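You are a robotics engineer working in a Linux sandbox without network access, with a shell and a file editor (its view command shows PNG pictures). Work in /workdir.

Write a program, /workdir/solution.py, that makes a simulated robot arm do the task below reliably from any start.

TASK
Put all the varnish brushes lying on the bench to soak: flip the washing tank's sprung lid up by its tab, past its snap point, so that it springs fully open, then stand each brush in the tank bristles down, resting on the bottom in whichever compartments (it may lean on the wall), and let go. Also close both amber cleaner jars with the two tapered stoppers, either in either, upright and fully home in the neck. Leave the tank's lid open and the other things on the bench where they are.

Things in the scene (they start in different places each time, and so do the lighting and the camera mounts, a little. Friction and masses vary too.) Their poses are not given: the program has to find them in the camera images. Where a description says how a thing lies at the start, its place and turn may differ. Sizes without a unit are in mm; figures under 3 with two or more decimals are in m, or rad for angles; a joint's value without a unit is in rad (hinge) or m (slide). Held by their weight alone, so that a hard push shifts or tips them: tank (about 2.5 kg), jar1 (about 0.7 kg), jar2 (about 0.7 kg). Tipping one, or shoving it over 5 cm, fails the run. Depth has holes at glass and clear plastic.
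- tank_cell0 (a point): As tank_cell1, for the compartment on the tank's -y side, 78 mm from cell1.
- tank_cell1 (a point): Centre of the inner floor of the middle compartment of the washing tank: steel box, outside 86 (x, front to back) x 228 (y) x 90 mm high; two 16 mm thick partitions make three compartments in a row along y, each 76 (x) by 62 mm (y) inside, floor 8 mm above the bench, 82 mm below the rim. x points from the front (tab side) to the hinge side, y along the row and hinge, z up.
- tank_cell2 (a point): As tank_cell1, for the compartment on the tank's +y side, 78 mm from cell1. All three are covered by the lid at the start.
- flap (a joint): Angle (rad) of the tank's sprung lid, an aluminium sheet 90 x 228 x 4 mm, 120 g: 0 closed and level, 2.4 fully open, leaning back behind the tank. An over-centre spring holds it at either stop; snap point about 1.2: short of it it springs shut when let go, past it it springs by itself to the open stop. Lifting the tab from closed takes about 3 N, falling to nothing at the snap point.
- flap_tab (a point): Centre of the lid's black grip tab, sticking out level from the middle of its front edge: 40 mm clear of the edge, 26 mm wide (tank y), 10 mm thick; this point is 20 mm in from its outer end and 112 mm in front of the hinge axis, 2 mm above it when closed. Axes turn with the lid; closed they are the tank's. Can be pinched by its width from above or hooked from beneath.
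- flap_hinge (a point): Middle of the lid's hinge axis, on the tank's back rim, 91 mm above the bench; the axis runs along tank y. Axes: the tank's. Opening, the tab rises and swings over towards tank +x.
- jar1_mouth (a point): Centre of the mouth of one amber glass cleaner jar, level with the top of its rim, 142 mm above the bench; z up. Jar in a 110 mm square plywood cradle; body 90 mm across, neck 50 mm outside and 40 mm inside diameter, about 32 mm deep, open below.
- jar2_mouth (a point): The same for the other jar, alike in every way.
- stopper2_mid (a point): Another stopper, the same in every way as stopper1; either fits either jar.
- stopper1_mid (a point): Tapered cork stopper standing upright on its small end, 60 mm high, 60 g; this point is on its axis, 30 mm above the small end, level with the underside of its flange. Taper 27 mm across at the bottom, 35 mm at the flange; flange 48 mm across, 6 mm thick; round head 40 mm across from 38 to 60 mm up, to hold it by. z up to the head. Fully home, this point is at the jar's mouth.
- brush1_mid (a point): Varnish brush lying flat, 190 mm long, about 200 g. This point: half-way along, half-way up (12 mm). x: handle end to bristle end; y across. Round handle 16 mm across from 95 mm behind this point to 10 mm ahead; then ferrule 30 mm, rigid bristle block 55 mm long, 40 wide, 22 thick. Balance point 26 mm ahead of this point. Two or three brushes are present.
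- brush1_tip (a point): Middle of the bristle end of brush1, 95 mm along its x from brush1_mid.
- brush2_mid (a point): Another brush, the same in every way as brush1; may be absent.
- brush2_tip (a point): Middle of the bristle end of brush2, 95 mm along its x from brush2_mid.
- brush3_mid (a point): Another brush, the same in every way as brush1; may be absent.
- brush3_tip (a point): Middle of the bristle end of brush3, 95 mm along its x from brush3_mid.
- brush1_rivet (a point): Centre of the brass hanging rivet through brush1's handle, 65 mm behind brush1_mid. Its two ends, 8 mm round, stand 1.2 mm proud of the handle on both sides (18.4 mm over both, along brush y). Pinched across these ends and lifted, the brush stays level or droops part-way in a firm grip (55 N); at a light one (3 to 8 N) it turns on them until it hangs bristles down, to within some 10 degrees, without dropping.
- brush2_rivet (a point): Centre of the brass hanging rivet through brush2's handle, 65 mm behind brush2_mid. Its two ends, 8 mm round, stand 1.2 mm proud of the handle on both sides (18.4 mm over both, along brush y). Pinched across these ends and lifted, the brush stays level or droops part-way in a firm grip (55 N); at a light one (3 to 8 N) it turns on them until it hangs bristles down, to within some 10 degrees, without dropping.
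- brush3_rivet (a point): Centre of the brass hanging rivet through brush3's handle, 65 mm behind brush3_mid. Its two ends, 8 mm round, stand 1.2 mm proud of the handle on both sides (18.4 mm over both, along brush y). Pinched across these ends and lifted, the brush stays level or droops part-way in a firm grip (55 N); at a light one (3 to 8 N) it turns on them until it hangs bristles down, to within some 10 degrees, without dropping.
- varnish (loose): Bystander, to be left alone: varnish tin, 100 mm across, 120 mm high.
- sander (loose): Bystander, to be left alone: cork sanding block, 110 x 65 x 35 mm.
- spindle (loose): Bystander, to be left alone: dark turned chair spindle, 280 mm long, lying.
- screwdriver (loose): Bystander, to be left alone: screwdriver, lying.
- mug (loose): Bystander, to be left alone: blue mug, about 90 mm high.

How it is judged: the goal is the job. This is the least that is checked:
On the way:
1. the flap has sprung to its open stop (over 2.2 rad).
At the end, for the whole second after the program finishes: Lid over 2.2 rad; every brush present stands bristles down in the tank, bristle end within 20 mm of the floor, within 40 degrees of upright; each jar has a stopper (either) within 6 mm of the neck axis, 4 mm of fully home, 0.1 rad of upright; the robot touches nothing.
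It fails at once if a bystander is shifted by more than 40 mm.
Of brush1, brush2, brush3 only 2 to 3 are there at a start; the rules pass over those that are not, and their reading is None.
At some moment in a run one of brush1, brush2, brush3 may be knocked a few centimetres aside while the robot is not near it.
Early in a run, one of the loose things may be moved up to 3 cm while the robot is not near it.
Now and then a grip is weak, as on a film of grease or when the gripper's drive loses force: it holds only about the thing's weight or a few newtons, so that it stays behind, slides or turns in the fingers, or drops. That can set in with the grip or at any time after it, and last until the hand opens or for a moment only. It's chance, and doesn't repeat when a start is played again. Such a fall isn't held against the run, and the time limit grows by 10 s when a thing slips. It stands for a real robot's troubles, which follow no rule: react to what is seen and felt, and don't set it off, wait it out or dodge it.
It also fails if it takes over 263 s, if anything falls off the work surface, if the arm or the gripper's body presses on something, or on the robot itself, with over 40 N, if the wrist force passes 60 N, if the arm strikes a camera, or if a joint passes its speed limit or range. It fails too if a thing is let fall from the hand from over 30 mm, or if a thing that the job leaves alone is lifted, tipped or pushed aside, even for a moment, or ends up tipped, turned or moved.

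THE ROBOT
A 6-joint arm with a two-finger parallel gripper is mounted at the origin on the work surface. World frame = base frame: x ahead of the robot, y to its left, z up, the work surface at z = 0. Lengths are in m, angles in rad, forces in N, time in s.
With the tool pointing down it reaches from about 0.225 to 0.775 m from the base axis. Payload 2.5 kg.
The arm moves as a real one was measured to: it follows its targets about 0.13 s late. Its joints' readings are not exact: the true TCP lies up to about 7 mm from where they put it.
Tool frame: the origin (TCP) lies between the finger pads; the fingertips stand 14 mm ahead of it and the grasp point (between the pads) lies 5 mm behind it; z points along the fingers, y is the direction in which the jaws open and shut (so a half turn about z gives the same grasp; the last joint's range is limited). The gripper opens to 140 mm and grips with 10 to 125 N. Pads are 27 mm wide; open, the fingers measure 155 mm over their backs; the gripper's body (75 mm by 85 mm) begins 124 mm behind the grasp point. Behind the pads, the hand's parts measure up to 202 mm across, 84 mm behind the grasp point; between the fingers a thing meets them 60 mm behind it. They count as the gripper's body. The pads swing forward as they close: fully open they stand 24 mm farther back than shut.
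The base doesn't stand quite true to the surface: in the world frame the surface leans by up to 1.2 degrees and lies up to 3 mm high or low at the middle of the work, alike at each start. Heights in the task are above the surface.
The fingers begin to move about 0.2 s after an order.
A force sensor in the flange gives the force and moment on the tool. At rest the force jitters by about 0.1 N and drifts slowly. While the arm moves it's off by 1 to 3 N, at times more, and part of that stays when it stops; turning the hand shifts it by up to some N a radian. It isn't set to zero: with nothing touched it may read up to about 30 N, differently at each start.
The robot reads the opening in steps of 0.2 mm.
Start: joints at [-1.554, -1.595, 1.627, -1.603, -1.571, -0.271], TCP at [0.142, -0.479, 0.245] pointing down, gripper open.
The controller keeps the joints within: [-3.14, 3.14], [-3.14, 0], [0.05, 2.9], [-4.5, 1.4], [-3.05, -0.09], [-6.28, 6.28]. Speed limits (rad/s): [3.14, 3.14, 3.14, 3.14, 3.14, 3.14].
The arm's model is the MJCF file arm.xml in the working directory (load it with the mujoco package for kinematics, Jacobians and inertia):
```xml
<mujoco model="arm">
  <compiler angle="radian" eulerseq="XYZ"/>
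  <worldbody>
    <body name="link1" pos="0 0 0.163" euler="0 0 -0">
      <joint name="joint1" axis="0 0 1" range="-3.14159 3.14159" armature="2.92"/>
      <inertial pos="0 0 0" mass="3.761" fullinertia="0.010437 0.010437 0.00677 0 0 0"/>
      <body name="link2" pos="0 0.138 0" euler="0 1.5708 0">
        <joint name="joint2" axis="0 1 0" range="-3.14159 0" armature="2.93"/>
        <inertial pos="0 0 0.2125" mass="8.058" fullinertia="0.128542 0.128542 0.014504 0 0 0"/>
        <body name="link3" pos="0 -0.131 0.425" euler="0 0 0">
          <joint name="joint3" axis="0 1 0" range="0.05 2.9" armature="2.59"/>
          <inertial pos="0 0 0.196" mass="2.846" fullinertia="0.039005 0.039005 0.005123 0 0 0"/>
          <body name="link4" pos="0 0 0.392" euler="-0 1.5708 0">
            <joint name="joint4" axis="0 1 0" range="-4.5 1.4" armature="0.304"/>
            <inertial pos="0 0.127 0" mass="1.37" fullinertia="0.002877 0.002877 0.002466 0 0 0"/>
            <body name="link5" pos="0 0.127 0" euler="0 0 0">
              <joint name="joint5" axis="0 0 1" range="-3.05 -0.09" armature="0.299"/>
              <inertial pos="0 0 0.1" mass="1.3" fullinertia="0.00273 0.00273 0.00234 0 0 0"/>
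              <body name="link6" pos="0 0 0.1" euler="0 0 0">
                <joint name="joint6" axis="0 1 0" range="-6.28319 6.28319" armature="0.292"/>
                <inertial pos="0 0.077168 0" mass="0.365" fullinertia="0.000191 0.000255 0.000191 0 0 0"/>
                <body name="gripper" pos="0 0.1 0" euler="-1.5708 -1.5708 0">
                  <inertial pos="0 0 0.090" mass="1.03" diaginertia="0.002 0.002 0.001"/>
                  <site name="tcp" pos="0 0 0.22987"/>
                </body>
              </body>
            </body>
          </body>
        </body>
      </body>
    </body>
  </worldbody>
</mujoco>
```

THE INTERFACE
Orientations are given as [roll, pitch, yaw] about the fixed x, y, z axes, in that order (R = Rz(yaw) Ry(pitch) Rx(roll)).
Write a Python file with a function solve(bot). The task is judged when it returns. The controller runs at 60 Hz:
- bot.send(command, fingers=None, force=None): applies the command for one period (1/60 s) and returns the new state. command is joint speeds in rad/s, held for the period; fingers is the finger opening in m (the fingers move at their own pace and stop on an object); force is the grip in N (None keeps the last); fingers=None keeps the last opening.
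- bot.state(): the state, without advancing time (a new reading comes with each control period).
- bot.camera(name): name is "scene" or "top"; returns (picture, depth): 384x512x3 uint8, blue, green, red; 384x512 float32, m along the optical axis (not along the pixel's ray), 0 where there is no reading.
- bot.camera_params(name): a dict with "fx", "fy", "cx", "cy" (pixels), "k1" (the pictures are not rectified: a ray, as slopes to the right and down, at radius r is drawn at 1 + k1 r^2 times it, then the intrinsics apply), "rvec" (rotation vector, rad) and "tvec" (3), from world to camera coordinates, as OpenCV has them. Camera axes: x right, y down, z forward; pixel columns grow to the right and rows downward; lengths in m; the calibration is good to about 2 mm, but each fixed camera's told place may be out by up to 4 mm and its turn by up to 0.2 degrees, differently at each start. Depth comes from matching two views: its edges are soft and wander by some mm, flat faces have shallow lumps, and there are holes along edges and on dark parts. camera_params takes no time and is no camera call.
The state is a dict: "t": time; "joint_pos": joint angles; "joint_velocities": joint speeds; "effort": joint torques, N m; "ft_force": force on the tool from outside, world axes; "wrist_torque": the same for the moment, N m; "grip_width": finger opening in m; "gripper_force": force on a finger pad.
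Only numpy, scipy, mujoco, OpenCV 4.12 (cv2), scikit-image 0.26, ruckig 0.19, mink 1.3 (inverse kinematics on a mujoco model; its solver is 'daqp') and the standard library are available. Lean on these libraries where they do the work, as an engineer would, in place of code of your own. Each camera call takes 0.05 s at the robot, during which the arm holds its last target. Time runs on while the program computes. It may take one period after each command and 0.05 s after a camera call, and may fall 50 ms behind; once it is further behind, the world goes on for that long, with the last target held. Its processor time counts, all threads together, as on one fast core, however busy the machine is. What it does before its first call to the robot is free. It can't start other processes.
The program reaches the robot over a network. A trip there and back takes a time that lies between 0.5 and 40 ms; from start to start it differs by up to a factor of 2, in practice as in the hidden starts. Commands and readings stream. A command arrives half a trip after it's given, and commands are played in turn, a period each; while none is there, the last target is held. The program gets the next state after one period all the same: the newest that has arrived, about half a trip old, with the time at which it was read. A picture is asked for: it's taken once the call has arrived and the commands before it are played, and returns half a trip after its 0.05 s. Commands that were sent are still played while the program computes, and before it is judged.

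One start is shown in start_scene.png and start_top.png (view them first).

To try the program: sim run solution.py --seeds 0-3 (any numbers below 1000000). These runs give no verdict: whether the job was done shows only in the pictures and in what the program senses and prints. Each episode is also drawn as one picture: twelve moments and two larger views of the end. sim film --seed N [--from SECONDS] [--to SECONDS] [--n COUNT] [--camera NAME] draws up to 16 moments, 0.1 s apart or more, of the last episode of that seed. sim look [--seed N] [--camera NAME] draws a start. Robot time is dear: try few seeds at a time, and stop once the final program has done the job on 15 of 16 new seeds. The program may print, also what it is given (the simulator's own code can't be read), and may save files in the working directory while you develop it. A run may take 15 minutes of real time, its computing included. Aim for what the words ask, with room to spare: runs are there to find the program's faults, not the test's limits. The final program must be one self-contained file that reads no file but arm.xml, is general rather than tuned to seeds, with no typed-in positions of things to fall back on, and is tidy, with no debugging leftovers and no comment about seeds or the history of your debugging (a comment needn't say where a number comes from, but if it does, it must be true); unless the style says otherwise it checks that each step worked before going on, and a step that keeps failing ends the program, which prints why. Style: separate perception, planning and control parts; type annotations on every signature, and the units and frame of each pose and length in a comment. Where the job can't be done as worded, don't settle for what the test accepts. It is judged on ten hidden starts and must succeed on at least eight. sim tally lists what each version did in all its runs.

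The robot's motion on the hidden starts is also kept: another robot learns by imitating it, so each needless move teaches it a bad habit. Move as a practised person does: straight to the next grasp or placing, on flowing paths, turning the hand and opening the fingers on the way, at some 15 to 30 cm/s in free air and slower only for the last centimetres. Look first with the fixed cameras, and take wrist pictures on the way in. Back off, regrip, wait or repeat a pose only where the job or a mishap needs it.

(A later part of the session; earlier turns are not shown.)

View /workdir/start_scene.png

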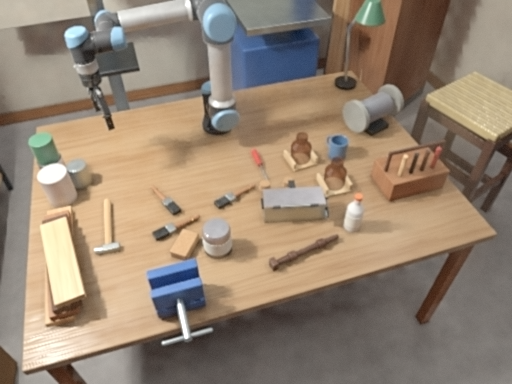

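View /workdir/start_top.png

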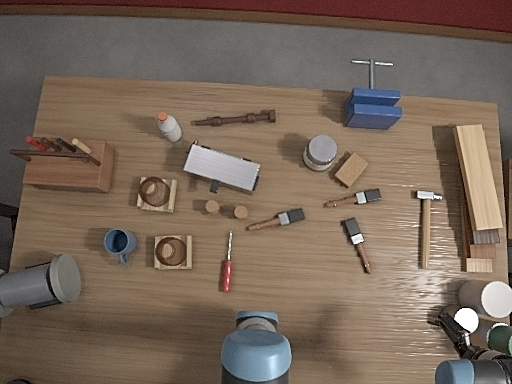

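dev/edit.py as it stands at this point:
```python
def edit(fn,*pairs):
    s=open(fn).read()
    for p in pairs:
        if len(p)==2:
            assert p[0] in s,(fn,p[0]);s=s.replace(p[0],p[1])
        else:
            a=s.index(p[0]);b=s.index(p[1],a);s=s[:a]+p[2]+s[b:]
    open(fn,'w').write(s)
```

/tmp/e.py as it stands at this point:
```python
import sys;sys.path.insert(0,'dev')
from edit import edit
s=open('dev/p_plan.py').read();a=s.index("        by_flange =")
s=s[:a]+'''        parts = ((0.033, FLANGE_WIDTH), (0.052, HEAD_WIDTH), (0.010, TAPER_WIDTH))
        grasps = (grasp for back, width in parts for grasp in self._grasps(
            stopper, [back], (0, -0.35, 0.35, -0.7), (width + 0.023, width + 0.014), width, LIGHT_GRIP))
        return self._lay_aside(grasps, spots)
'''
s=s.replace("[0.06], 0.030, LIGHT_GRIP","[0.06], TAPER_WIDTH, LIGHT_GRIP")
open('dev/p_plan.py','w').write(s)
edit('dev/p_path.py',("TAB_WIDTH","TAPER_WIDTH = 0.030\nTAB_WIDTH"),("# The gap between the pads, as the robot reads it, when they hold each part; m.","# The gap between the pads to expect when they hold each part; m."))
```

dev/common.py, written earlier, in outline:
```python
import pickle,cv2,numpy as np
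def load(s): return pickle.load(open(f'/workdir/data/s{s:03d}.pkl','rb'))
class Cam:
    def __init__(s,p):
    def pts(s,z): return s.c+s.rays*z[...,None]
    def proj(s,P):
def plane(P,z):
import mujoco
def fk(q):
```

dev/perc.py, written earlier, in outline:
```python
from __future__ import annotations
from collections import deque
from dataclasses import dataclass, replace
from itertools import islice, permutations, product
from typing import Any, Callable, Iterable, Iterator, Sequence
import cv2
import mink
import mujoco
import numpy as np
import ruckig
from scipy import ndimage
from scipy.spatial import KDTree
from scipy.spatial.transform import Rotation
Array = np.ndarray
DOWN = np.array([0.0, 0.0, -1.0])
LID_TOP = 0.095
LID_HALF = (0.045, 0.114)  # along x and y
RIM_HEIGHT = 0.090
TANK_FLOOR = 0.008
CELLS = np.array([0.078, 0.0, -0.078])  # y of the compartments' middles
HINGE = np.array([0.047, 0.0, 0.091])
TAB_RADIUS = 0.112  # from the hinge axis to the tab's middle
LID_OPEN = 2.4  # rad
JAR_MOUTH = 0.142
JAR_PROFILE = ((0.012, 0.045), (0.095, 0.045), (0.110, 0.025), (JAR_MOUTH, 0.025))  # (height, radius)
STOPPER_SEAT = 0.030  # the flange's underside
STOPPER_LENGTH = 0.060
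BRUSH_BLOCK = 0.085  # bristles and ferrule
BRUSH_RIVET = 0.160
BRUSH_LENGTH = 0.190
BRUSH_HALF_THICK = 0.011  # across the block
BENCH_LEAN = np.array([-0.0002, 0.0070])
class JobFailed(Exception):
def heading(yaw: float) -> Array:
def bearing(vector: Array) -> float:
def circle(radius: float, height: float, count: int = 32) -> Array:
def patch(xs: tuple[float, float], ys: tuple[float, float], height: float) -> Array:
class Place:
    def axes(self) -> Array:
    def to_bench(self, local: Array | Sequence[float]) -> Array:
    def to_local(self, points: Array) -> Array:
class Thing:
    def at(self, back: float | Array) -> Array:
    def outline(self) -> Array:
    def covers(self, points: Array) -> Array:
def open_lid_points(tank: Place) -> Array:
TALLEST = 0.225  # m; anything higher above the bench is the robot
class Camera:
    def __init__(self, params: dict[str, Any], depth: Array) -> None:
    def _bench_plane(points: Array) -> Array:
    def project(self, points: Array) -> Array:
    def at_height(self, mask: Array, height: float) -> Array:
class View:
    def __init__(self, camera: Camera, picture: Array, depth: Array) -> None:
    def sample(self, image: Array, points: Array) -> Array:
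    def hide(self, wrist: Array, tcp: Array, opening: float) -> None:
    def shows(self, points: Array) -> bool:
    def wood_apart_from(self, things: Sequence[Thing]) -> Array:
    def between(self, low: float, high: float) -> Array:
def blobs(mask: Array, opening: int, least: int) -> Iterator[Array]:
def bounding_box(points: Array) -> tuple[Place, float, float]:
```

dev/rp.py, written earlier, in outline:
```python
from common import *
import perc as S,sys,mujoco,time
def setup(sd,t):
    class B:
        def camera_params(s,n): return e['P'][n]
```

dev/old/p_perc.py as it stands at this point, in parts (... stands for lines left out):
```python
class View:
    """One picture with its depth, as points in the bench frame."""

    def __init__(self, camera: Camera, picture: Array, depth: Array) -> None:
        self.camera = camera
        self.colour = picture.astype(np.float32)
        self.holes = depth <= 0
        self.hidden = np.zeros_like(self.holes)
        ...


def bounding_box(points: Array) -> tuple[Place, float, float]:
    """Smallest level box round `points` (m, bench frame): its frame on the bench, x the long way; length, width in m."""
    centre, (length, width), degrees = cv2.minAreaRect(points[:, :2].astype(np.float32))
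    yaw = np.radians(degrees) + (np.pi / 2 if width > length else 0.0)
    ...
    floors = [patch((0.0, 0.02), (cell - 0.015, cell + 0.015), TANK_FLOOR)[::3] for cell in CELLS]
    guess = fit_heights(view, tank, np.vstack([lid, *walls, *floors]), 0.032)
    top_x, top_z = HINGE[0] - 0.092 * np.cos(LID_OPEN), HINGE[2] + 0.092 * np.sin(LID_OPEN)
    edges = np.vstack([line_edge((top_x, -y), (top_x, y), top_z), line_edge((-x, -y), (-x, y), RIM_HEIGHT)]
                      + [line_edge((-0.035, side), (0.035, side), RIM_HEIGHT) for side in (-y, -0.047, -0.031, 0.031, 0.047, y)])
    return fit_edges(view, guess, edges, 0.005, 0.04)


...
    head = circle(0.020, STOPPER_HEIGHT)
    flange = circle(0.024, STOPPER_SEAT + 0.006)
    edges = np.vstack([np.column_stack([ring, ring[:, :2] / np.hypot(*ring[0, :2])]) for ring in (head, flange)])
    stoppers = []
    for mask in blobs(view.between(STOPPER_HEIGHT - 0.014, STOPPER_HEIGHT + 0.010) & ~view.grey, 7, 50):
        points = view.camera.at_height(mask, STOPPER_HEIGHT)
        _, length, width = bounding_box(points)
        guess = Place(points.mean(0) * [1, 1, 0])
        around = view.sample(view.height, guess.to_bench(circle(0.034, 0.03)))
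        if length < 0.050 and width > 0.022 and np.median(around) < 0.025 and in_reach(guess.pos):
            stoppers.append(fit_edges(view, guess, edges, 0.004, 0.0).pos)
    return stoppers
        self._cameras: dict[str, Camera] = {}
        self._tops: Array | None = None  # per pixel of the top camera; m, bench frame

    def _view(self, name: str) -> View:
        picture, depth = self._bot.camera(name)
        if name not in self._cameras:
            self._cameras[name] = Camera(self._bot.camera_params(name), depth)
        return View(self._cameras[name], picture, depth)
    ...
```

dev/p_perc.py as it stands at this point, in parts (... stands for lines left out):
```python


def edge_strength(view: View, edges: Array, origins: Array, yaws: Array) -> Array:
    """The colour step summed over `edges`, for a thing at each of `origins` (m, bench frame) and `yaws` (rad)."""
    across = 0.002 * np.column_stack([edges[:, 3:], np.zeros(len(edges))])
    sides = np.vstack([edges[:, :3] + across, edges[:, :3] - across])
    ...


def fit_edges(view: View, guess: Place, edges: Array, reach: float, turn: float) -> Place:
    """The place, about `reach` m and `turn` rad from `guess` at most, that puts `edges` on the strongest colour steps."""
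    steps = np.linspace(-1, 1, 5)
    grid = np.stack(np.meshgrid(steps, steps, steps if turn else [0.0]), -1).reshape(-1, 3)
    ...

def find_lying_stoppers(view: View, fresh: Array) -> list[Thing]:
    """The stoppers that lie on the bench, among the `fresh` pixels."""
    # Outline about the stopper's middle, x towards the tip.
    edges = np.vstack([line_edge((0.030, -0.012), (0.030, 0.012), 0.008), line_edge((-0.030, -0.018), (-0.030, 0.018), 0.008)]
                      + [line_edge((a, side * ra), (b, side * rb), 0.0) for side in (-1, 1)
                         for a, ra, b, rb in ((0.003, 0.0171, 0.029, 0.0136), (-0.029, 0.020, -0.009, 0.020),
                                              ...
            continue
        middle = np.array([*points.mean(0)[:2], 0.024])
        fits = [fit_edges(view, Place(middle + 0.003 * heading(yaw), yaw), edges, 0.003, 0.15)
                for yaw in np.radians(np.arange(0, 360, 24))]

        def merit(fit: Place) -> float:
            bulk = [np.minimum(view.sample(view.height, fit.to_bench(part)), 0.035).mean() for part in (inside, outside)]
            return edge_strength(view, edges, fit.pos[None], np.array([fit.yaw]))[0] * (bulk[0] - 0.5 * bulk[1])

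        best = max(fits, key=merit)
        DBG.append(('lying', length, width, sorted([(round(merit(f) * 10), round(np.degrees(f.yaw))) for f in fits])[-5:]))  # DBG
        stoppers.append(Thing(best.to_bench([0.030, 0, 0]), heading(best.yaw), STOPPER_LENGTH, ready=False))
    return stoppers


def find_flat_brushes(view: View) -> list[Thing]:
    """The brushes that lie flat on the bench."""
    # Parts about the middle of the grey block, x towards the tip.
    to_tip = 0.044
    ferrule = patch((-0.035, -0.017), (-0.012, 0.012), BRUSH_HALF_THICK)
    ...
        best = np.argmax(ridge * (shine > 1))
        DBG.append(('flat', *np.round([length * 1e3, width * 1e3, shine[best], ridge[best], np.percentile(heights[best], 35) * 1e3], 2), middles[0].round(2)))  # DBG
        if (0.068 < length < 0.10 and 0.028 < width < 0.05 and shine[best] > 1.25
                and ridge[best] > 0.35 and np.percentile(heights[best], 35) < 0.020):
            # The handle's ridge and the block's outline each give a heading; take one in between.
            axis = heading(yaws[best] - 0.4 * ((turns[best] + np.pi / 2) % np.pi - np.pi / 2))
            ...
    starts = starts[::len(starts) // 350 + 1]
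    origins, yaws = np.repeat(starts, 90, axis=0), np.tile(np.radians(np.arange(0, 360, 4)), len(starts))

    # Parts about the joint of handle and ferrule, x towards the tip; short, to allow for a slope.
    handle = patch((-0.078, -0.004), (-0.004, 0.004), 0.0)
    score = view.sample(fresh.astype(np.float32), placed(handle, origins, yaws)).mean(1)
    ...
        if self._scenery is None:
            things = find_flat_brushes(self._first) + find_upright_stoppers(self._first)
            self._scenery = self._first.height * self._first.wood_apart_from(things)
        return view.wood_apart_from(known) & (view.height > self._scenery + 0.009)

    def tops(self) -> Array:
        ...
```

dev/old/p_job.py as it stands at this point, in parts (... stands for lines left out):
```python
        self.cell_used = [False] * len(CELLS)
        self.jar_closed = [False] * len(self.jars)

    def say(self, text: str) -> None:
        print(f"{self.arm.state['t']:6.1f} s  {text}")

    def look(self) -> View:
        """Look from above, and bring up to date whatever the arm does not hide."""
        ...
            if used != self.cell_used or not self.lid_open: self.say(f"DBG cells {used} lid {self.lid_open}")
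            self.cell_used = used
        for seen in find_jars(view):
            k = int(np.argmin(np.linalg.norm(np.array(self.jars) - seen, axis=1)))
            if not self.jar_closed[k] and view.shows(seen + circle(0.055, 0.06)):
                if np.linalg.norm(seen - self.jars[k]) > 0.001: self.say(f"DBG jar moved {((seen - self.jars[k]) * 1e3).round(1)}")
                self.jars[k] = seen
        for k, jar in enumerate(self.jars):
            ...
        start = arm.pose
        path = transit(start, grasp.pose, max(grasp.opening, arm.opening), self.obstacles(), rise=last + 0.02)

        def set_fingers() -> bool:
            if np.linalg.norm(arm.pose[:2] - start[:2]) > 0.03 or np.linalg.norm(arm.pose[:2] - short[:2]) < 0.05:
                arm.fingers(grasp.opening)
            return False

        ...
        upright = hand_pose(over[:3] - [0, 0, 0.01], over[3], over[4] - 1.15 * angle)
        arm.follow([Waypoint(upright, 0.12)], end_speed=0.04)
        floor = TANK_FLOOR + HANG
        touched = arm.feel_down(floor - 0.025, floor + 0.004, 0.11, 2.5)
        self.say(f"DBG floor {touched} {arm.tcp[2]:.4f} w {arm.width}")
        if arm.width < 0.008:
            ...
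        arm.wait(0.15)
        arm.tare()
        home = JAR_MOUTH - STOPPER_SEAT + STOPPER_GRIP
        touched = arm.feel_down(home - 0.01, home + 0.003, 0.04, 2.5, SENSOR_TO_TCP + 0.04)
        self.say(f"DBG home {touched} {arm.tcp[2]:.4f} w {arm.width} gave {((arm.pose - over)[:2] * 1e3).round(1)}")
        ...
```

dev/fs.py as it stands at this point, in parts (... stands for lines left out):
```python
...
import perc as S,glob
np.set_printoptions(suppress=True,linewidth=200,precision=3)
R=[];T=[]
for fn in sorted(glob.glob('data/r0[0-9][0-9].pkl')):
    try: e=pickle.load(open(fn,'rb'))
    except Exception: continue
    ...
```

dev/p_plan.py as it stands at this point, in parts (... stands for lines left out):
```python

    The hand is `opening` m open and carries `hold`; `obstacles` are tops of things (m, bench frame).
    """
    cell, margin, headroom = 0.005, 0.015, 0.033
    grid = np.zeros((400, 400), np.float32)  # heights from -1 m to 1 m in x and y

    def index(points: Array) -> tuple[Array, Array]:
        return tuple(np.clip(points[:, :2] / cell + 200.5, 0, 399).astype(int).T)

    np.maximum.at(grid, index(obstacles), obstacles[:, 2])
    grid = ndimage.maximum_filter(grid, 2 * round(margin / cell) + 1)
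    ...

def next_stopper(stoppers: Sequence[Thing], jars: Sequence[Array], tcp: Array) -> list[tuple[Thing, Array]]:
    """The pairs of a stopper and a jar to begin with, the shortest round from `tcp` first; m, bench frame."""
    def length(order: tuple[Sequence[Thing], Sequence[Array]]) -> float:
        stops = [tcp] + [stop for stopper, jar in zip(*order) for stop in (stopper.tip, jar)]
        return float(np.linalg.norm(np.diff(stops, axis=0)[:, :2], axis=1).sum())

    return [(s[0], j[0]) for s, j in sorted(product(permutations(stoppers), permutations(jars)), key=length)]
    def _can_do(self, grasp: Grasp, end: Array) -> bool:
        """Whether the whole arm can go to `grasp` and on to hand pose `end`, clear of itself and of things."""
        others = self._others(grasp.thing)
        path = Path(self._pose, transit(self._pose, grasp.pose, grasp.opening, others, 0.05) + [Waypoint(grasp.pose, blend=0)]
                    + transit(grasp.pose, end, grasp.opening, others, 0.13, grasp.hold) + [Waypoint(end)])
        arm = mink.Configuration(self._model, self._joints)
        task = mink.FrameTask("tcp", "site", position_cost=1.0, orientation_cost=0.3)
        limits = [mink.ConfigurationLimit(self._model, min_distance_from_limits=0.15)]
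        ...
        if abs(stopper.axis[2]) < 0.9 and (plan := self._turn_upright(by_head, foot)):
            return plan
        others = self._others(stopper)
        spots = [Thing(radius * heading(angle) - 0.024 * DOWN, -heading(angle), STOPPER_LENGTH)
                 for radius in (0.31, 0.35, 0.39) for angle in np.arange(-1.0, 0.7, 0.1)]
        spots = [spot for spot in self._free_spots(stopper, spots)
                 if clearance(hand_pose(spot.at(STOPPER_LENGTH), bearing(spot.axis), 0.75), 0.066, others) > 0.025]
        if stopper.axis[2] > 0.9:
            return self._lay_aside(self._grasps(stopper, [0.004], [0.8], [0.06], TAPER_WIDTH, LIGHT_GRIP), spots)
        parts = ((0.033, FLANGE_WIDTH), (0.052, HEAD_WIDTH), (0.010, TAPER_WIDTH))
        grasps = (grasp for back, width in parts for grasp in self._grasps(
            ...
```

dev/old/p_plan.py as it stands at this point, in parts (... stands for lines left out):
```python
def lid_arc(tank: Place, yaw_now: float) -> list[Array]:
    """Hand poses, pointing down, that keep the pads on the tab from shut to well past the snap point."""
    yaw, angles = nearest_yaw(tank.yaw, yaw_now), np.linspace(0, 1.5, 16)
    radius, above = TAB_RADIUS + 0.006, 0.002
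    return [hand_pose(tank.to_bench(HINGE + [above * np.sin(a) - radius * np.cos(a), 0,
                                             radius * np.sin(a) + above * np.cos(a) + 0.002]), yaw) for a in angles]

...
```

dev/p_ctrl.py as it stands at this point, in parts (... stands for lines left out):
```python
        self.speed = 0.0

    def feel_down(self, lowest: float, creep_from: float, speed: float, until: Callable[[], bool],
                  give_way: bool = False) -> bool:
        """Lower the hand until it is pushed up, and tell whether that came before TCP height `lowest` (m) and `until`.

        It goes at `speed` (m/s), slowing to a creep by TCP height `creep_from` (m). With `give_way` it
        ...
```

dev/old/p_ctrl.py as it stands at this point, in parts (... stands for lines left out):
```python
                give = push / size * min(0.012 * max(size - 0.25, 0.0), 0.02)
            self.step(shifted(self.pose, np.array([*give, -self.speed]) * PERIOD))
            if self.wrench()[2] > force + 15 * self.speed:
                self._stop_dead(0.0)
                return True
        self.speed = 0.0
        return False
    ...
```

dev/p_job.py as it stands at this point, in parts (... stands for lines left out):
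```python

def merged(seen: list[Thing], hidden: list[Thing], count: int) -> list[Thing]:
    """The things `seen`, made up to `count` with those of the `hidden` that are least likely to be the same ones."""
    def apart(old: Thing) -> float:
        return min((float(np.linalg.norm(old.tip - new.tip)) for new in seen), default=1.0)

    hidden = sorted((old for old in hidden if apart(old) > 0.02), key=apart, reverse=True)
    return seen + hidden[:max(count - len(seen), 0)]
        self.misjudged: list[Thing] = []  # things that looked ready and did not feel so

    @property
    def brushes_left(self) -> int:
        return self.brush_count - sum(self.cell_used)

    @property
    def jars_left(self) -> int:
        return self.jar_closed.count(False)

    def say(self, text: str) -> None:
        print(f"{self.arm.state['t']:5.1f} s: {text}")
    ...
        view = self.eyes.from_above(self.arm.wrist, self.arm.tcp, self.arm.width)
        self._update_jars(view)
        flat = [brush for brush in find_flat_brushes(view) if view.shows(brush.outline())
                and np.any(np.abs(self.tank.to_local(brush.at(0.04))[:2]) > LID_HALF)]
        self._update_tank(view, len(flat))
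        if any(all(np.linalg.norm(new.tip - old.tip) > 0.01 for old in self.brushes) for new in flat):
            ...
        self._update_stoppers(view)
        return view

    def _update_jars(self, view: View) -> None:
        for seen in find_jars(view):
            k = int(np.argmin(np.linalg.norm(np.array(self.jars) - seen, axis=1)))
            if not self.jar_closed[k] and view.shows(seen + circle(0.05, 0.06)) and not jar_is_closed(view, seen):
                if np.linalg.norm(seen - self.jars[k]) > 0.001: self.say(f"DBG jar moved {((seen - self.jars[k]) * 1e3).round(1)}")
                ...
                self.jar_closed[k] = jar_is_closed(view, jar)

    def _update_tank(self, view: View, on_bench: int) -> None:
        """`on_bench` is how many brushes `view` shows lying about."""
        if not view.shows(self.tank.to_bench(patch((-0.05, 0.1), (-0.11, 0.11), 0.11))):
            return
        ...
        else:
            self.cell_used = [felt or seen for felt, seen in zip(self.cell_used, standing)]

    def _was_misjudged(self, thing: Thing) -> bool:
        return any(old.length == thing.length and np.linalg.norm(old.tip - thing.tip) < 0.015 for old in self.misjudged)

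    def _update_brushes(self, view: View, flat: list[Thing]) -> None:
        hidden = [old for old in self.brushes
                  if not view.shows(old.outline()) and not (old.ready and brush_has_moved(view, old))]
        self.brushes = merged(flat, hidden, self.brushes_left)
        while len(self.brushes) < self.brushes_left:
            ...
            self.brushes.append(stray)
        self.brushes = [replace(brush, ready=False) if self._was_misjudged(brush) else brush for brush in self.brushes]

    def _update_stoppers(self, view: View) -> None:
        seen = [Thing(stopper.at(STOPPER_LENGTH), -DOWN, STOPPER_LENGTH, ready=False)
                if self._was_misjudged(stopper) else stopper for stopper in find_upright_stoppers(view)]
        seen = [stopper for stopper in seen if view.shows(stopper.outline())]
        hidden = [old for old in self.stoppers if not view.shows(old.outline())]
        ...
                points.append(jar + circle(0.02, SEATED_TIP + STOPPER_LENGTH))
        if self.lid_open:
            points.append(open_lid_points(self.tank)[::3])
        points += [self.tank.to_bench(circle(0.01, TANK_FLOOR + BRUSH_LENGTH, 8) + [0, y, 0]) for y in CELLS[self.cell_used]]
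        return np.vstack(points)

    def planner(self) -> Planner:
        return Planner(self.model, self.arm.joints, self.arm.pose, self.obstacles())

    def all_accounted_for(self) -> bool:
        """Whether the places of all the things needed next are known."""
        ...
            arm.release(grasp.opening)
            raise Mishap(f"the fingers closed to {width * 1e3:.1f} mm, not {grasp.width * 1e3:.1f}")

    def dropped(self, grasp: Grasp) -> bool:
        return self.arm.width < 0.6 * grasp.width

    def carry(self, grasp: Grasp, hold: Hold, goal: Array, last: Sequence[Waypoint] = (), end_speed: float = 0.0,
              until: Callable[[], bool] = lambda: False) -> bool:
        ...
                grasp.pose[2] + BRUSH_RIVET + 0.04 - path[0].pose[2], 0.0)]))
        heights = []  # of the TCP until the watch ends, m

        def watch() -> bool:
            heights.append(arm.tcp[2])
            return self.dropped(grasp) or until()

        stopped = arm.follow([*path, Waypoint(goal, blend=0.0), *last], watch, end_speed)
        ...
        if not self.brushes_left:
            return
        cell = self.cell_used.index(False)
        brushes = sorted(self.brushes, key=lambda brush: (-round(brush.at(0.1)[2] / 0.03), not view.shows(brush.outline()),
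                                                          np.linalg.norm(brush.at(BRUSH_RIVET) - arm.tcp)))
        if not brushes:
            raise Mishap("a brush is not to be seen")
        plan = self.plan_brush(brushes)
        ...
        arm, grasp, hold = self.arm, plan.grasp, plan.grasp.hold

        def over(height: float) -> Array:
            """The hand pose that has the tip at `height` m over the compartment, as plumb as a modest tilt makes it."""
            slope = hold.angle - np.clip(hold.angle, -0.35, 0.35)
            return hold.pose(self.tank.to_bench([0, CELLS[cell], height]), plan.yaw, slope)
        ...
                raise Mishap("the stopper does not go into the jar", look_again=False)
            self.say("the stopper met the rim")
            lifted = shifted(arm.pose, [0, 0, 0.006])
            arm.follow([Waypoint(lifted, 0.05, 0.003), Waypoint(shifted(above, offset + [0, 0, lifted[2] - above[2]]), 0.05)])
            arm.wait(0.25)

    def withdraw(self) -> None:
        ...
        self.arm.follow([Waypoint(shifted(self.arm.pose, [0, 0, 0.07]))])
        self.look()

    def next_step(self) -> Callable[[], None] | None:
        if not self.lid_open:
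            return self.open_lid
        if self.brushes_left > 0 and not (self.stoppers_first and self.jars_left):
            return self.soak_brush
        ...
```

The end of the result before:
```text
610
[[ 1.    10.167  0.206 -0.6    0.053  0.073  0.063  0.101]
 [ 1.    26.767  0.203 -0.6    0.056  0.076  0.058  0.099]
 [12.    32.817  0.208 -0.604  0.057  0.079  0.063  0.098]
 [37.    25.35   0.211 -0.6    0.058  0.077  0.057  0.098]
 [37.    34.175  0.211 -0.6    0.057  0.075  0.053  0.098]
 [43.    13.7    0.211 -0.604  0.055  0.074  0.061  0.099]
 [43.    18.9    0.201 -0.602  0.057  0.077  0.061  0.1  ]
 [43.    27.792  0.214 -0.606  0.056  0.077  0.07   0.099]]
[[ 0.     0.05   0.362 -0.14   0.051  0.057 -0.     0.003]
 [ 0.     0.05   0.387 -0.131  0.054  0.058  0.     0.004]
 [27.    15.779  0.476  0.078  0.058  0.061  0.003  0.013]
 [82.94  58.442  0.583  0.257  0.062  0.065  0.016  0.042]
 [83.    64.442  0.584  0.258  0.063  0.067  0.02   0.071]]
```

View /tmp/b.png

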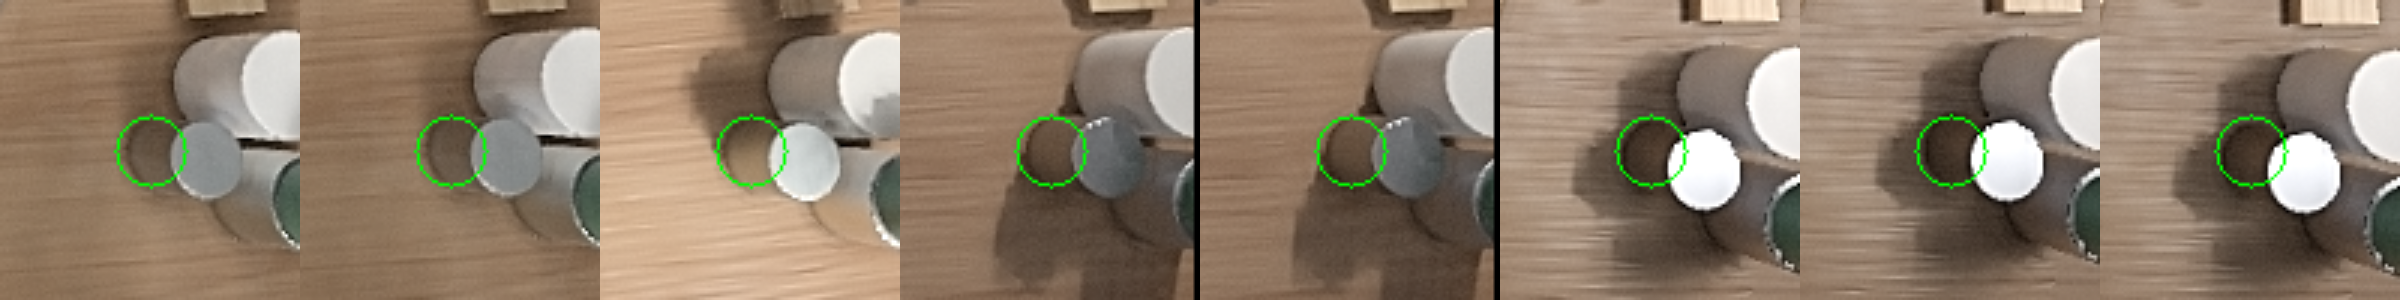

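```bash
cd /workdir && cat > /tmp/e.py <<'E'
import sys;sys.path.insert(0,'dev')
from edit import edit
edit('dev/p_perc.py',("np.median(around) < 0.025","np.percentile(around, 75) < 0.032"),
("        return view.wood_apart_from(known) & (view.height > self._scenery + 0.009)","        return view.wood_apart_from(known) & (view.height > self._scenery + 0.009) & ~self._first.hidden"))
edit('dev/p_job.py',("""            k = int(np.argmin(np.linalg.norm(np.array(self.jars) - seen, axis=1)))
            if not self.jar_closed[k] and view.shows(seen + circle(0.05, 0.06)) and not jar_is_closed(view, seen):
""","""            k = int(np.argmin(shifts := np.linalg.norm(self.jars - seen, axis=1)))
            if (shifts[k] < 0.06 and view.shows(seen + circle(0.05, 0.06))
                    and not (self.jar_closed[k] or jar_is_closed(view, seen))):
"""))
E
python /tmp/e.py; cat dev/p_head.py dev/p_perc.py dev/p_path.py dev/p_plan.py dev/p_ctrl.py dev/p_job.py > dev/perc.py
cat > dev/fs.py <<'E'
from common import *
import perc as S,glob
np.set_printoptions(suppress=True,linewidth=200,precision=3)
N=0
for fn in sorted(glob.glob('data/r0[0-9][0-9].pkl')):
    try: e=pickle.load(open(fn,'rb'))
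    except Exception: continue
    cam=None;J0=None;KB=[]
    for n,s,pic in e['pics']:
        if n!='top': continue
        N+=1;cam=cam or S.Camera(e['P'][n],pic[1]);v=S.View(cam,*pic);p,r=fk(s['joint_pos']);v.hide(p-.33*r[:,2],p,s['grip_width'])
        for x in S.find_upright_stoppers(v):
            if v.shows(x.outline()) and not(.3<x.tip[0]<.68 and -.25<x.tip[1]<.33): print(fn,s['t'],'stopper',x.tip)
        J=S.find_jars(v);J0=J0 or J
        for j in J:
            if v.shows(j+S.circle(.05,.06)) and np.linalg.norm(J0-j,axis=1).min()>.035: print(fn,s['t'],'jar',j)
        for b in S.find_flat_brushes(v):
            if v.shows(b.outline()) and all(np.linalg.norm(b.tip-k)>.08 for k in KB):
                if s['t']>1: print(fn,round(s['t'],1),'brush',b.tip)
                KB.append(b.tip)
            elif v.shows(b.outline()): KB.append(b.tip)
print(N)
E
python dev/fs.py; python dev/nom.py | tail -3
```

```text
data/r021.pkl 14.8 brush [0.601 0.036 0.011]
data/r021.pkl 41.6 brush [ 0.684 -0.066  0.011]
data/r023.pkl 14.0 brush [ 0.524 -0.132  0.011]
data/r024.pkl 39.1 brush [0.696 0.096 0.011]
data/r026.pkl 15.1 brush [0.575 0.036 0.011]
data/r027.pkl 13.9 brush [ 0.645 -0.227  0.011]
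data/r027.pkl 31.1 brush [0.667 0.026 0.011]
data/r033.pkl 19.3 brush [0.602 0.004 0.011]
data/r034.pkl 14.6 brush [ 0.547 -0.064  0.011]
data/r035.pkl 9.9 brush [0.712 0.071 0.011]
data/r035.pkl 14.9 brush [0.566 0.089 0.011]
data/r036.pkl 13.6 brush [ 0.435 -0.094  0.011]
data/r039.pkl 65.5 brush [0.527 0.014 0.011]
data/r041.pkl 14.0 brush [ 0.604 -0.045  0.011]
data/r042.pkl 15.8 brush [ 0.62  -0.011  0.011]
577
[ 0  0 58 42] [0.    0.    0.003 0.006 0.007 0.008 0.008 0.008 0.009 0.009 0.01  0.01  0.01  0.011 0.011]
[ 0.   72.46 30.32  1.38  0.59  9.34] [99.   93.12 41.94  2.49  0.87 16.8 ]
[]
```

```bash
cd /workdir && python - <<'E'
import sys;sys.path.insert(0,'dev')
from rp import *
T=[]
for sd,t in((35,9.95),(21,41.7),(24,39.2),(27,31.2)):
    ey,v,tk,J,P,obs=setup(sd,t);S.DBG.clear();im=v.colour.astype(np.uint8)
    for b in S.find_flat_brushes(v):
        print(sd,b.tip,tk.to_local(b.at(.04)));a,c=v.camera.project(b.at(np.array([.19,0]))).astype(int);cv2.arrowedLine(im,a,c,(0,255,0),1)
    print([np.array(x[1:6]) for x in S.DBG if x[0]=='flat' and x[3]>1.25 and x[4]>.35]);T.append(cv2.resize(im[110:280,150:350],None,fx=2,fy=2))
cv2.imwrite('/tmp/b.png',np.hstack(T))
E
```

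View /tmp/b.png

```text
35 [0.712 0.071 0.011] [ 0.037 -0.078  0.011]
[array([74.31, 32.54,  1.29,  0.47, 17.48])]
21 [ 0.684 -0.066  0.011] [ 0.029 -0.073  0.011]
21 [0.595 0.043 0.011] [-0.077  0.015  0.011]
[array([75.27, 48.3 ,  1.85,  0.42, 10.83]), array([78.6 , 29.48,  2.08,  0.79, 14.42])]
24 [0.696 0.096 0.011] [0.03  0.085 0.011]
24 [ 0.433 -0.297  0.011] [-0.133 -0.275  0.011]
[array([71.57, 45.7 ,  1.34,  0.36, 15.53]), array([79.75, 36.79,  1.98,  0.81, 14.8 ])]
27 [ 0.646 -0.227  0.011] [ 0.073 -0.239  0.011]
27 [ 0.673 -0.121  0.011] [ 0.038 -0.188  0.011]
27 [0.667 0.026 0.011] [ 0.016 -0.005  0.011]
[array([80.9 , 39.37,  2.1 ,  0.65, 14.64]), array([80.6 , 41.67,  2.39,  0.63,  9.8 ]), array([75.45, 43.71,  1.35,  0.42,  3.93])]
```

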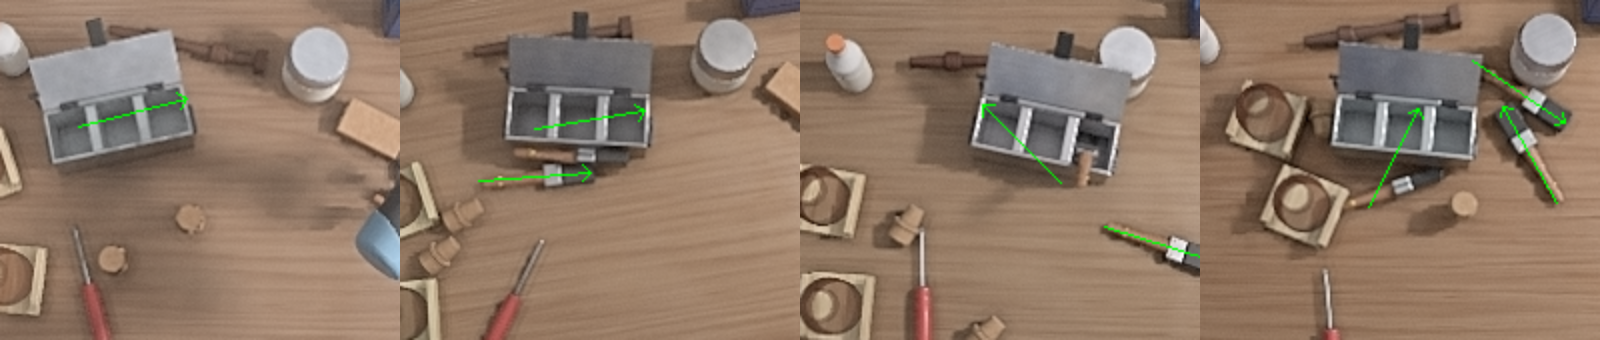

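```bash
cd /workdir && cat > /tmp/e.py <<'E'
import sys;sys.path.insert(0,'dev')
from edit import edit
edit('dev/p_perc.py',("ridge[best] > 0.35","ridge[best] > 0.45"),
('"""Smallest level box round `points` (m, bench frame): its frame on the bench, x the long way; length, width in m."""',
 '"""Smallest level box round `points` (m, bench frame): its frame, x the long way, its length and width (m)."""'),
('"""The place, about `reach` m and `turn` rad from `guess` at most, that puts `edges` on the strongest colour steps."""',
 '"""The place within about `reach` m and `turn` rad of `guess` that puts `edges` on the strongest colour steps."""'),
("""    edges = np.vstack([line_edge((top_x, -y), (top_x, y), top_z), line_edge((-x, -y), (-x, y), RIM_HEIGHT)]
                      + [line_edge((-0.035, side), (0.035, side), RIM_HEIGHT) for side in (-y, -0.047, -0.031, 0.031, 0.047, y)])
    return fit_edges(view, guess, edges, 0.005, 0.04)""",
"""    edges = [line_edge((top_x, -y), (top_x, y), top_z), line_edge((-x, -y), (-x, y), RIM_HEIGHT)]
    edges += [line_edge((-0.035, side), (0.035, side), RIM_HEIGHT) for side in (-y, -0.047, -0.031, 0.031, 0.047, y)]
    return fit_edges(view, guess, np.vstack(edges), 0.005, 0.04)"""),
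("    edges = np.vstack([line_edge((0.030, -0.012)","    inside =","""    sides = ((0.003, 0.0171, 0.029, 0.0136), (-0.029, 0.020, -0.009, 0.020), (-0.006, 0.024, 0.0, 0.024))
    edges = np.vstack([line_edge((x, -radius), (x, radius), 0.008) for x, radius in ((0.030, 0.012), (-0.030, 0.018))]
                      + [line_edge((a, way * ra), (b, way * rb), 0.0) for way in (-1, 1) for a, ra, b, rb in sides])
"""),
("""        def merit(fit: Place) -> float:
            bulk = [np.minimum(view.sample(view.height, fit.to_bench(part)), 0.035).mean() for part in (inside, outside)]
            return edge_strength(view, edges, fit.pos[None], np.array([fit.yaw]))[0] * (bulk[0] - 0.5 * bulk[1])

""",""),("""                for yaw in np.radians(np.arange(0, 360, 24))]

""","""                for yaw in np.radians(np.arange(0, 360, 24))]
"""),
("""    stoppers = []
    for mask in blobs(fresh &""",'''
    def merit(fit: Place) -> float:
        """Strong edges, with bulk inside the outline and none beside the taper."""
        full, bare = (view.sample(view.height, fit.to_bench(part)).clip(max=0.035).mean() for part in (inside, outside))
        return edge_strength(view, edges, fit.pos[None], np.array([fit.yaw]))[0] * (full - 0.5 * bare)

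    stoppers = []
    for mask in blobs(fresh &'''),
("    # Outline about the stopper's middle, x towards the tip.","    # Outline about the stopper's middle; m, x towards the tip."),
("    # Parts about the middle of the grey block, x towards the tip.","    # Parts about the middle of the grey block; m, x towards the tip."),
("    # Parts about the joint of handle and ferrule, x towards the tip; short, to allow for a slope.","    # Parts about the joint of handle and ferrule; m, x towards the tip. They are short, to allow for a slope."),
("    def _view(self, name: str) -> View:\n",'    def _view(self, name: str) -> View:\n        """A new view from camera `name`."""\n'),
("    def __init__(self, camera: Camera, picture: Array, depth: Array) -> None:\n",'    def __init__(self, camera: Camera, picture: Array, depth: Array) -> None:\n        """`picture` is blue, green, red; `depth` is in m along the optical axis."""\n'),
("an edge" if 0 else '"""The colour step summed over `edges`, for a thing at each of `origins` (m, bench frame) and `yaws` (rad)."""','"""The colour step summed over `edges`, for a thing at each of `origins` (m, bench frame) and `yaws` (rad)."""'),
)
edit('dev/p_plan.py',
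("        path = Path(self._pose, transit(","        arm = mink","""        come = [*transit(self._pose, grasp.pose, grasp.opening, others, 0.05), Waypoint(grasp.pose, blend=0.0)]
        carry = [*transit(grasp.pose, end, grasp.opening, others, 0.13, grasp.hold), Waypoint(end)]
        path = Path(self._pose, come + carry)
"""),
("""        spots = [Thing(radius * heading(angle) - 0.024 * DOWN, -heading(angle), STOPPER_LENGTH)
""","""        # With its tip towards the base it can next be taken with the hand leaning outwards.
        spots = [Thing(radius * heading(angle) - 0.024 * DOWN, -heading(angle), STOPPER_LENGTH)
"""),
("        if stopper.axis[2] > 0.9:\n","        if stopper.axis[2] > 0.9:  # it stands on its head\n"),
("    def index(points: Array) -> tuple[Array, Array]:\n",'    def index(points: Array) -> tuple[Array, Array]:\n        """The grid cells under `points` (m, bench frame)."""\n'),
("    cell, margin, headroom = 0.005, 0.015, 0.033\n","    cell, margin, headroom = 0.005, 0.015, 0.033  # m\n"),
("    def length(order: tuple[Sequence[Thing], Sequence[Array]]) -> float:\n",'    def length(order: tuple[Sequence[Thing], Sequence[Array]]) -> float:\n        """Of the round, m."""\n'),
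("TAB_RADIUS + 0.006, 0.002\n","TAB_RADIUS + 0.006, 0.002  # rad, m, m\n"))
edit('dev/p_ctrl.py',
("give_way: bool = False) -> bool:","give_way: bool = False) -> None:"),
("and tell whether that came before TCP height `lowest` (m) and `until`.","or is at TCP height `lowest` (m), or `until` comes true."),
("""                self._stop_dead(0.0)
                return True
        self._stop_dead(0.0)
        return False""","""                break
        self._stop_dead(0.0)"""))
edit('dev/p_job.py',("touched = arm.feel_down","arm.feel_down"),("{touched} ",""),
("[:2]) > LID_HALF)]","[:2]) > np.add(LID_HALF, 0.012))]"),
("    def brushes_left(self) -> int:\n",'    def brushes_left(self) -> int:\n        """How many brushes are not yet in the tank."""\n'),
("    def jars_left(self) -> int:\n",'    def jars_left(self) -> int:\n        """How many jars are still open."""\n'),
("    def say(self, text: str) -> None:\n",'    def say(self, text: str) -> None:\n        """Print `text` with the time."""\n'),
("    def _update_jars(self, view: View) -> None:\n",'    def _update_jars(self, view: View) -> None:\n        """Follow the open jars, and see which jars are closed."""\n'),
('"""`on_bench` is how many brushes `view` shows lying about."""','"""Follow the empty tank, and see its lid and load; `view` shows `on_bench` brushes lying about."""'),
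("    def _was_misjudged(self, thing: Thing) -> bool:\n",'    def _was_misjudged(self, thing: Thing) -> bool:\n        """Whether the fingers have found that `thing` does not lie as it seems to."""\n'),
("    def _update_brushes(self, view: View, flat: list[Thing]) -> None:\n",'    def _update_brushes(self, view: View, flat: list[Thing]) -> None:\n        """Keep the `flat` brushes and the hidden ones, and search for any that are still missing."""\n'),
("    def _update_stoppers(self, view: View) -> None:\n",'    def _update_stoppers(self, view: View) -> None:\n        """Keep the standing stoppers and the hidden ones, and search for fallen ones if any are missing."""\n'),
("    def planner(self) -> Planner:\n",'    def planner(self) -> Planner:\n        """A planner for the arm and the bench as they are now."""\n'),
("    def dropped(self, grasp: Grasp) -> bool:\n",'    def dropped(self, grasp: Grasp) -> bool:\n        """Whether the fingers have closed on nothing since `grasp`."""\n'),
("    def next_step(self) -> Callable[[], None] | None:\n",'    def next_step(self) -> Callable[[], None] | None:\n        """The lid comes first, then the brushes, then the stoppers; None when all is done."""\n'),
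("    def apart(old: Thing) -> float:\n",'    def apart(old: Thing) -> float:\n        """From the nearest thing seen, m."""\n'),
("        def set_fingers() -> bool:\n",'        def set_fingers() -> bool:\n            """Once they are clear of what they let go; never asks to stop."""\n'),
("        def watch() -> bool:\n",'        def watch() -> bool:\n            """Whether to stop."""\n'),
("        points += [self.tank.to_bench(circle(0.01, TANK_FLOOR + BRUSH_LENGTH, 8) + [0, y, 0]) for y in CELLS[self.cell_used]]\n",
 "        handle_end = circle(0.01, TANK_FLOOR + BRUSH_LENGTH, 8)\n        points += [self.tank.to_bench(handle_end + [0, y, 0]) for y in CELLS[self.cell_used]]\n"),
("        brushes = sorted(self.brushes, key=","        if not brushes:","""        # The uppermost first, then those in plain view, then the nearest.
        brushes = sorted(self.brushes, key=lambda brush: (
            -round(brush.at(0.1)[2] / 0.03), not view.shows(brush.outline()), np.linalg.norm(brush.at(0.16) - arm.tcp)))
"""),
('"""The hand pose that has the tip at `height` m over the compartment, as plumb as a modest tilt makes it."""','"""The hand pose with the tip at `height` m over the compartment, as plumb as a modest tilt makes it."""'),
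("""            arm.follow([Waypoint(lifted, 0.05, 0.003), Waypoint(shifted(above, offset + [0, 0, lifted[2] - above[2]]), 0.05)])
""","""            beside = shifted(above, offset + [0, 0, lifted[2] - above[2]])
            arm.follow([Waypoint(lifted, 0.05, 0.003), Waypoint(beside, 0.05)])
"""))
E
python /tmp/e.py; cat > dev/build.sh <<'E'
cd /workdir; cat dev/p_head.py dev/p_perc.py dev/p_path.py dev/p_plan.py dev/p_ctrl.py dev/p_job.py > dev/perc.py; grep -v DBG dev/perc.py > solution.py
python - <<'P'
import ast,re
s=open('/workdir/solution.py').read();t=ast.parse(s)
for i,l in enumerate(s.splitlines(),1):
    if len(l)>120: print(i,len(l),l.strip()[:60])
for n in ast.walk(t):
    if isinstance(n,ast.FunctionDef):
        if n.returns is None or any(a.annotation is None and a.arg!='self' for a in n.args.args): print('annot',n.name)
        if not ast.get_docstring(n) and n.name!='__init__': print('doc',n.name)
for w in set(re.findall(r'[A-Za-z_]\w+',' '.join([n.name for n in ast.walk(t) if isinstance(n,(ast.FunctionDef,ast.ClassDef))]+[n.id for n in ast.walk(t) if isinstance(n,ast.Name) and isinstance(n.ctx,ast.Store)]+[n.attr for n in ast.walk(t) if isinstance(n,ast.Attribute) and isinstance(n.ctx,ast.Store)]+[a.name for n in ast.walk(t) if isinstance(n,(ast.Import,ast.ImportFrom)) for a in n.names]))):
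    if len(re.findall(r'\b'+w+r'\b',s))<2: print('once',w)
print(len(s.splitlines()), re.findall(r'(?i).*seed.*',s))
P
E
bash dev/build.sh; sed -n '/^class Planner/,/^# Control/p' solution.py
```

```text
951 123 parts = [((0.105, 0.125, 0.15), (0.042, 0.03), HANDLE_WIDTH)
once target_position
once current_velocity
once max_acceleration
once control_interface
once max_jerk
once max_velocity
once numpy
once annotations
1617 []
class Planner:
    """Chooses grasps for an arm at `joints` (rad) and hand pose `pose`, among tops of things at `obstacles`."""

    def __init__(self, model: mujoco.MjModel, joints: Array, pose: Array, obstacles: Array) -> None:
        self._model, self._joints, self._pose, self._obstacles = model, joints, pose, obstacles

    def _others(self, thing: Thing) -> Array:
        """The obstacles (m, bench frame) apart from `thing`."""
        return self._obstacles[~thing.covers(self._obstacles)]

    def _grasps(self, thing: Thing, backs: Sequence[float], leans: Sequence[float], openings: Sequence[float],
                width: float, grip: float, rolls: Sequence[float] = (0.0,)) -> Iterator[Grasp]:
        """The grasps that reach `thing` without touching the bench, in the order of the options.

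        They are `backs` m from the tip, with the fingers pointing `leans` rad towards it and rolled by
        `rolls` rad, and come in `openings` m open; `width` (m) and `grip` (N) are those of the closed hand.
        """
        others = self._others(thing)
        if abs(thing.axis[2]) < 0.95:
            headings = [bearing(thing.axis)]
        else:
            headings = self._pose[3] + np.radians(sorted(range(-165, 181, 15), key=abs))
        for roll, lean, back, towards, opening in product(rolls, leans, backs, headings, openings):
            yaw = nearest_yaw(towards, self._pose[3])
            pose = hand_pose(thing.at(back), yaw, lean * np.sign(np.cos(yaw - towards)), roll)
            lift = max(lowest_tcp(pose, opening) - pose[2], 0.0)
            pose = shifted(pose, -lift * (DOWN + np.tan(roll) * heading(yaw + np.pi / 2)))
            point, axis = np.array([thing.at(back) - pose[:3], thing.axis]) @ hand_axes(pose)
            if point[2] < FINGERTIP - 0.0035:
                hold = Hold(point, back, float(np.arctan2(axis[0], axis[2])), 0.025)
                yield Grasp(thing, pose, opening, width, grip, hold, clearance(pose, opening, others))

    def _can_do(self, grasp: Grasp, end: Array) -> bool:
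        """Whether the whole arm can go to `grasp` and on to hand pose `end`, clear of itself and of things."""
        others = self._others(grasp.thing)
        come = [*transit(self._pose, grasp.pose, grasp.opening, others, 0.05), Waypoint(grasp.pose, blend=0.0)]
        carry = [*transit(grasp.pose, end, grasp.opening, others, 0.13, grasp.hold), Waypoint(end)]
        path = Path(self._pose, come + carry)
        arm = mink.Configuration(self._model, self._joints)
        task = mink.FrameTask("tcp", "site", position_cost=1.0, orientation_cost=0.3)
        limits = [mink.ConfigurationLimit(self._model, min_distance_from_limits=0.15)]
        tall = others[others[:, 2] > 0.04]
        for distance in np.arange(0, path.length + 0.02, 0.02):
            pose = path.pose_at(distance)
            task.set_target(mink.SE3.from_rotation_and_translation(mink.SO3.from_matrix(hand_axes(pose)), pose[:3]))
            speeds = mink.solve_ik(arm, [task], 1.0, "daqp", damping=1e-6, limits=limits)
            arm.integrate_inplace(speeds, 1.0)
            elbow = arm.q[2]
            if (np.abs(speeds).max() > 0.16 or not 0.3 < elbow < 2.55
                    or np.linalg.norm(arm.data.site_xpos[0] - pose[:3]) > 0.008):
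                return False
            for joint in arm.data.xpos[4:7]:
                above = np.maximum(joint[2] - tall[:, 2], 0)
                if joint[2] < 0.1 or np.hypot(np.linalg.norm(tall[:, :2] - joint[:2], axis=1), above).min() < 0.09:
                    return False
        return True

    def _turn_upright(self, grasps: Iterable[Grasp], tip: Array) -> Plan | None:
        """The first of `grasps` with which the hand can stand the thing on `tip` (m, bench frame)."""
        for grasp, turn in product(roomy_first(grasps), np.radians(sorted(range(-150, 181, 30), key=abs))):
            yaw = nearest_yaw(grasp.pose[3] + turn, grasp.pose[3], 2 * np.pi)
            end = grasp.hold.pose(tip, yaw)
            if clearance(end, grasp.opening, self._others(grasp.thing)) > 0.005 and self._can_do(grasp, end):
                return Plan(grasp, yaw)
        return None

    def _free_spots(self, thing: Thing, spots: Sequence[Thing]) -> list[Thing]:
        """Those of `spots`, places that `thing` might lie in, that have open bench round them; the nearest first."""
        spines = np.array([spot.at(np.linspace(0, max(thing.length, 0.1), 6))[:, :2] for spot in spots])
        gaps = KDTree(self._others(thing)[:, :2]).query(spines, distance_upper_bound=0.07)[0].min(1)
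        ends = np.array([0.0, thing.length])
        return sorted((spot for spot, gap in zip(spots, gaps) if gap > 0.06),
                      key=lambda spot: np.linalg.norm(spot.at(ends) - thing.at(ends)))

    def _lay_aside(self, grasps: Iterable[Grasp], spots: Sequence[Thing]) -> Plan | None:
        """The first of `grasps` with which the hand can lay the thing down as one of `spots` lies."""
        for grasp in islice(roomy_first(grasps), 6):
            others, hold = self._others(grasp.thing), grasp.hold
            slope = np.copysign(np.pi / 2, hold.angle)
            roll = grasp.pose[5] - np.copysign(0.85, grasp.pose[5]) * grasp.thing.on_edge  # enough to topple it
            for spot in spots[:8]:
                yaw = nearest_yaw(bearing(spot.axis) + np.pi * (slope < 0), grasp.pose[3], 2 * np.pi)
                end = hold.pose(spot.tip, yaw, slope, roll)
                end[2] = max(end[2], lowest_tcp(end, grasp.opening))
                if clearance(end, grasp.opening, others) > 0.01 and self._can_do(grasp, end):
                    return Plan(grasp, yaw, end)
        return None

    def pinch_rivet(self, brush: Thing, tank: Place) -> Plan | None:
        """Let a flat brush swing down about its rivet; the hand is narrowed or tilted only where room is short."""
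        leans = (0, 0.25, -0.25, 0.5, -0.5) if brush.ready else ()
        grasps = self._grasps(brush, [BRUSH_RIVET], leans, (0.042, 0.032), RIVET_WIDTH, LIGHT_GRIP)
        grasp = next(roomy_first(grasps), None)
        if grasp is None:
            return None
        # Friction on the rivet leaves the bristles trailing a little.
        hold = replace(grasp.hold, angle=np.copysign(0.11, grasp.hold.angle), radius=0.035)
        return Plan(replace(grasp, hold=hold, hangs=True), nearest_yaw(tank.yaw, grasp.pose[3]))

    def move_brush(self, brush: Thing) -> Plan | None:
        """Take a brush firmly by handle or block, to lay it flat where its rivet can be pinched."""
        axes = [heading(bearing(brush.axis) + turn) for turn in (0, 0.5, -0.5, 1.0, -1.0, 1.5, -1.5)]
        spots = [Thing(radius * heading(angle) + 0.095 * axis - 0.024 * DOWN, axis, BRUSH_LENGTH) for axis in axes
                 for radius in np.arange(0.34, 0.63, 0.04) for angle in np.arange(-0.9, 0.7, 0.08)]
        spots = self._free_spots(brush, spots)

        def grasps() -> Iterator[Grasp]:
            """Rolled only where room is short. A brush on edge is best turned over by its block's flat sides."""
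            thickness = 0.022 if brush.on_edge else 0.040
            parts = [((0.105, 0.125, 0.15), (0.042, 0.03), HANDLE_WIDTH), ((0.045, 0.025), [thickness + 0.022], thickness)]
            for rolls, (backs, openings, width) in product(([0], (0.2, -0.2, 0.45, -0.45)),
                                                           parts[::-1] if brush.on_edge else parts):
                yield from self._grasps(brush, backs, (0, -0.3, 0.3, -0.6, 0.6), openings, width, FIRM_GRIP, rolls)

        return self._lay_aside(grasps(), spots)

    def take_stopper(self, stopper: Thing, foot: Array) -> Plan | None:
        """Take a standing stopper by the head, the hand turned no further than room here and at `foot` asks.

        `foot` (m, bench frame) is where its tip is to go.
        """
        others = self._others(stopper)
        beside_jar = others[np.linalg.norm(others[:, :2] - foot[:2], axis=1) > 0.05]

        def grasps() -> Iterator[Grasp]:
            """With the lesser of the gaps at the two ends."""
            for opening in (0.066, 0.056):
                for grasp in self._grasps(stopper, [0.054], [0.0], [opening], HEAD_WIDTH, LIGHT_GRIP):
                    seated = shifted(grasp.hold.pose(foot, grasp.pose[3]), [0, 0, 0.005])
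                    yield replace(grasp, gap=min(grasp.gap, clearance(seated, opening, beside_jar)))

        best = next(roomy_first(grasps(), 0.012), None) if stopper.ready else None
        return best and Plan(best, best.pose[3])

    def turn_stopper(self, stopper: Thing, foot: Array) -> Plan | None:
        """Take a fallen stopper and turn the wrist to stand it at `foot` (m, bench frame), or lay it aside."""
        by_head = self._grasps(stopper, [STOPPER_LENGTH], (0.75, 0.5), (0.066, 0.056), HEAD_WIDTH, LIGHT_GRIP)
        if abs(stopper.axis[2]) < 0.9 and (plan := self._turn_upright(by_head, foot)):
            return plan
        others = self._others(stopper)
        # With its tip towards the base it can next be taken with the hand leaning outwards.
        spots = [Thing(radius * heading(angle) - 0.024 * DOWN, -heading(angle), STOPPER_LENGTH)
                 for radius in (0.31, 0.35, 0.39) for angle in np.arange(-1.0, 0.7, 0.1)]
        spots = [spot for spot in self._free_spots(stopper, spots)
                 if clearance(hand_pose(spot.at(STOPPER_LENGTH), bearing(spot.axis), 0.75), 0.066, others) > 0.025]
        if stopper.axis[2] > 0.9:  # it stands on its head
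            return self._lay_aside(self._grasps(stopper, [0.004], [0.8], [0.06], TAPER_WIDTH, LIGHT_GRIP), spots)
        parts = ((0.033, FLANGE_WIDTH), (0.052, HEAD_WIDTH), (0.010, TAPER_WIDTH))
        grasps = (grasp for back, width in parts for grasp in self._grasps(
            stopper, [back], (0, -0.35, 0.35, -0.7), (width + 0.023, width + 0.014), width, LIGHT_GRIP))
        return self._lay_aside(grasps, spots)

# ======================================================================================
# Control: follows paths, works the fingers, feels forces
```

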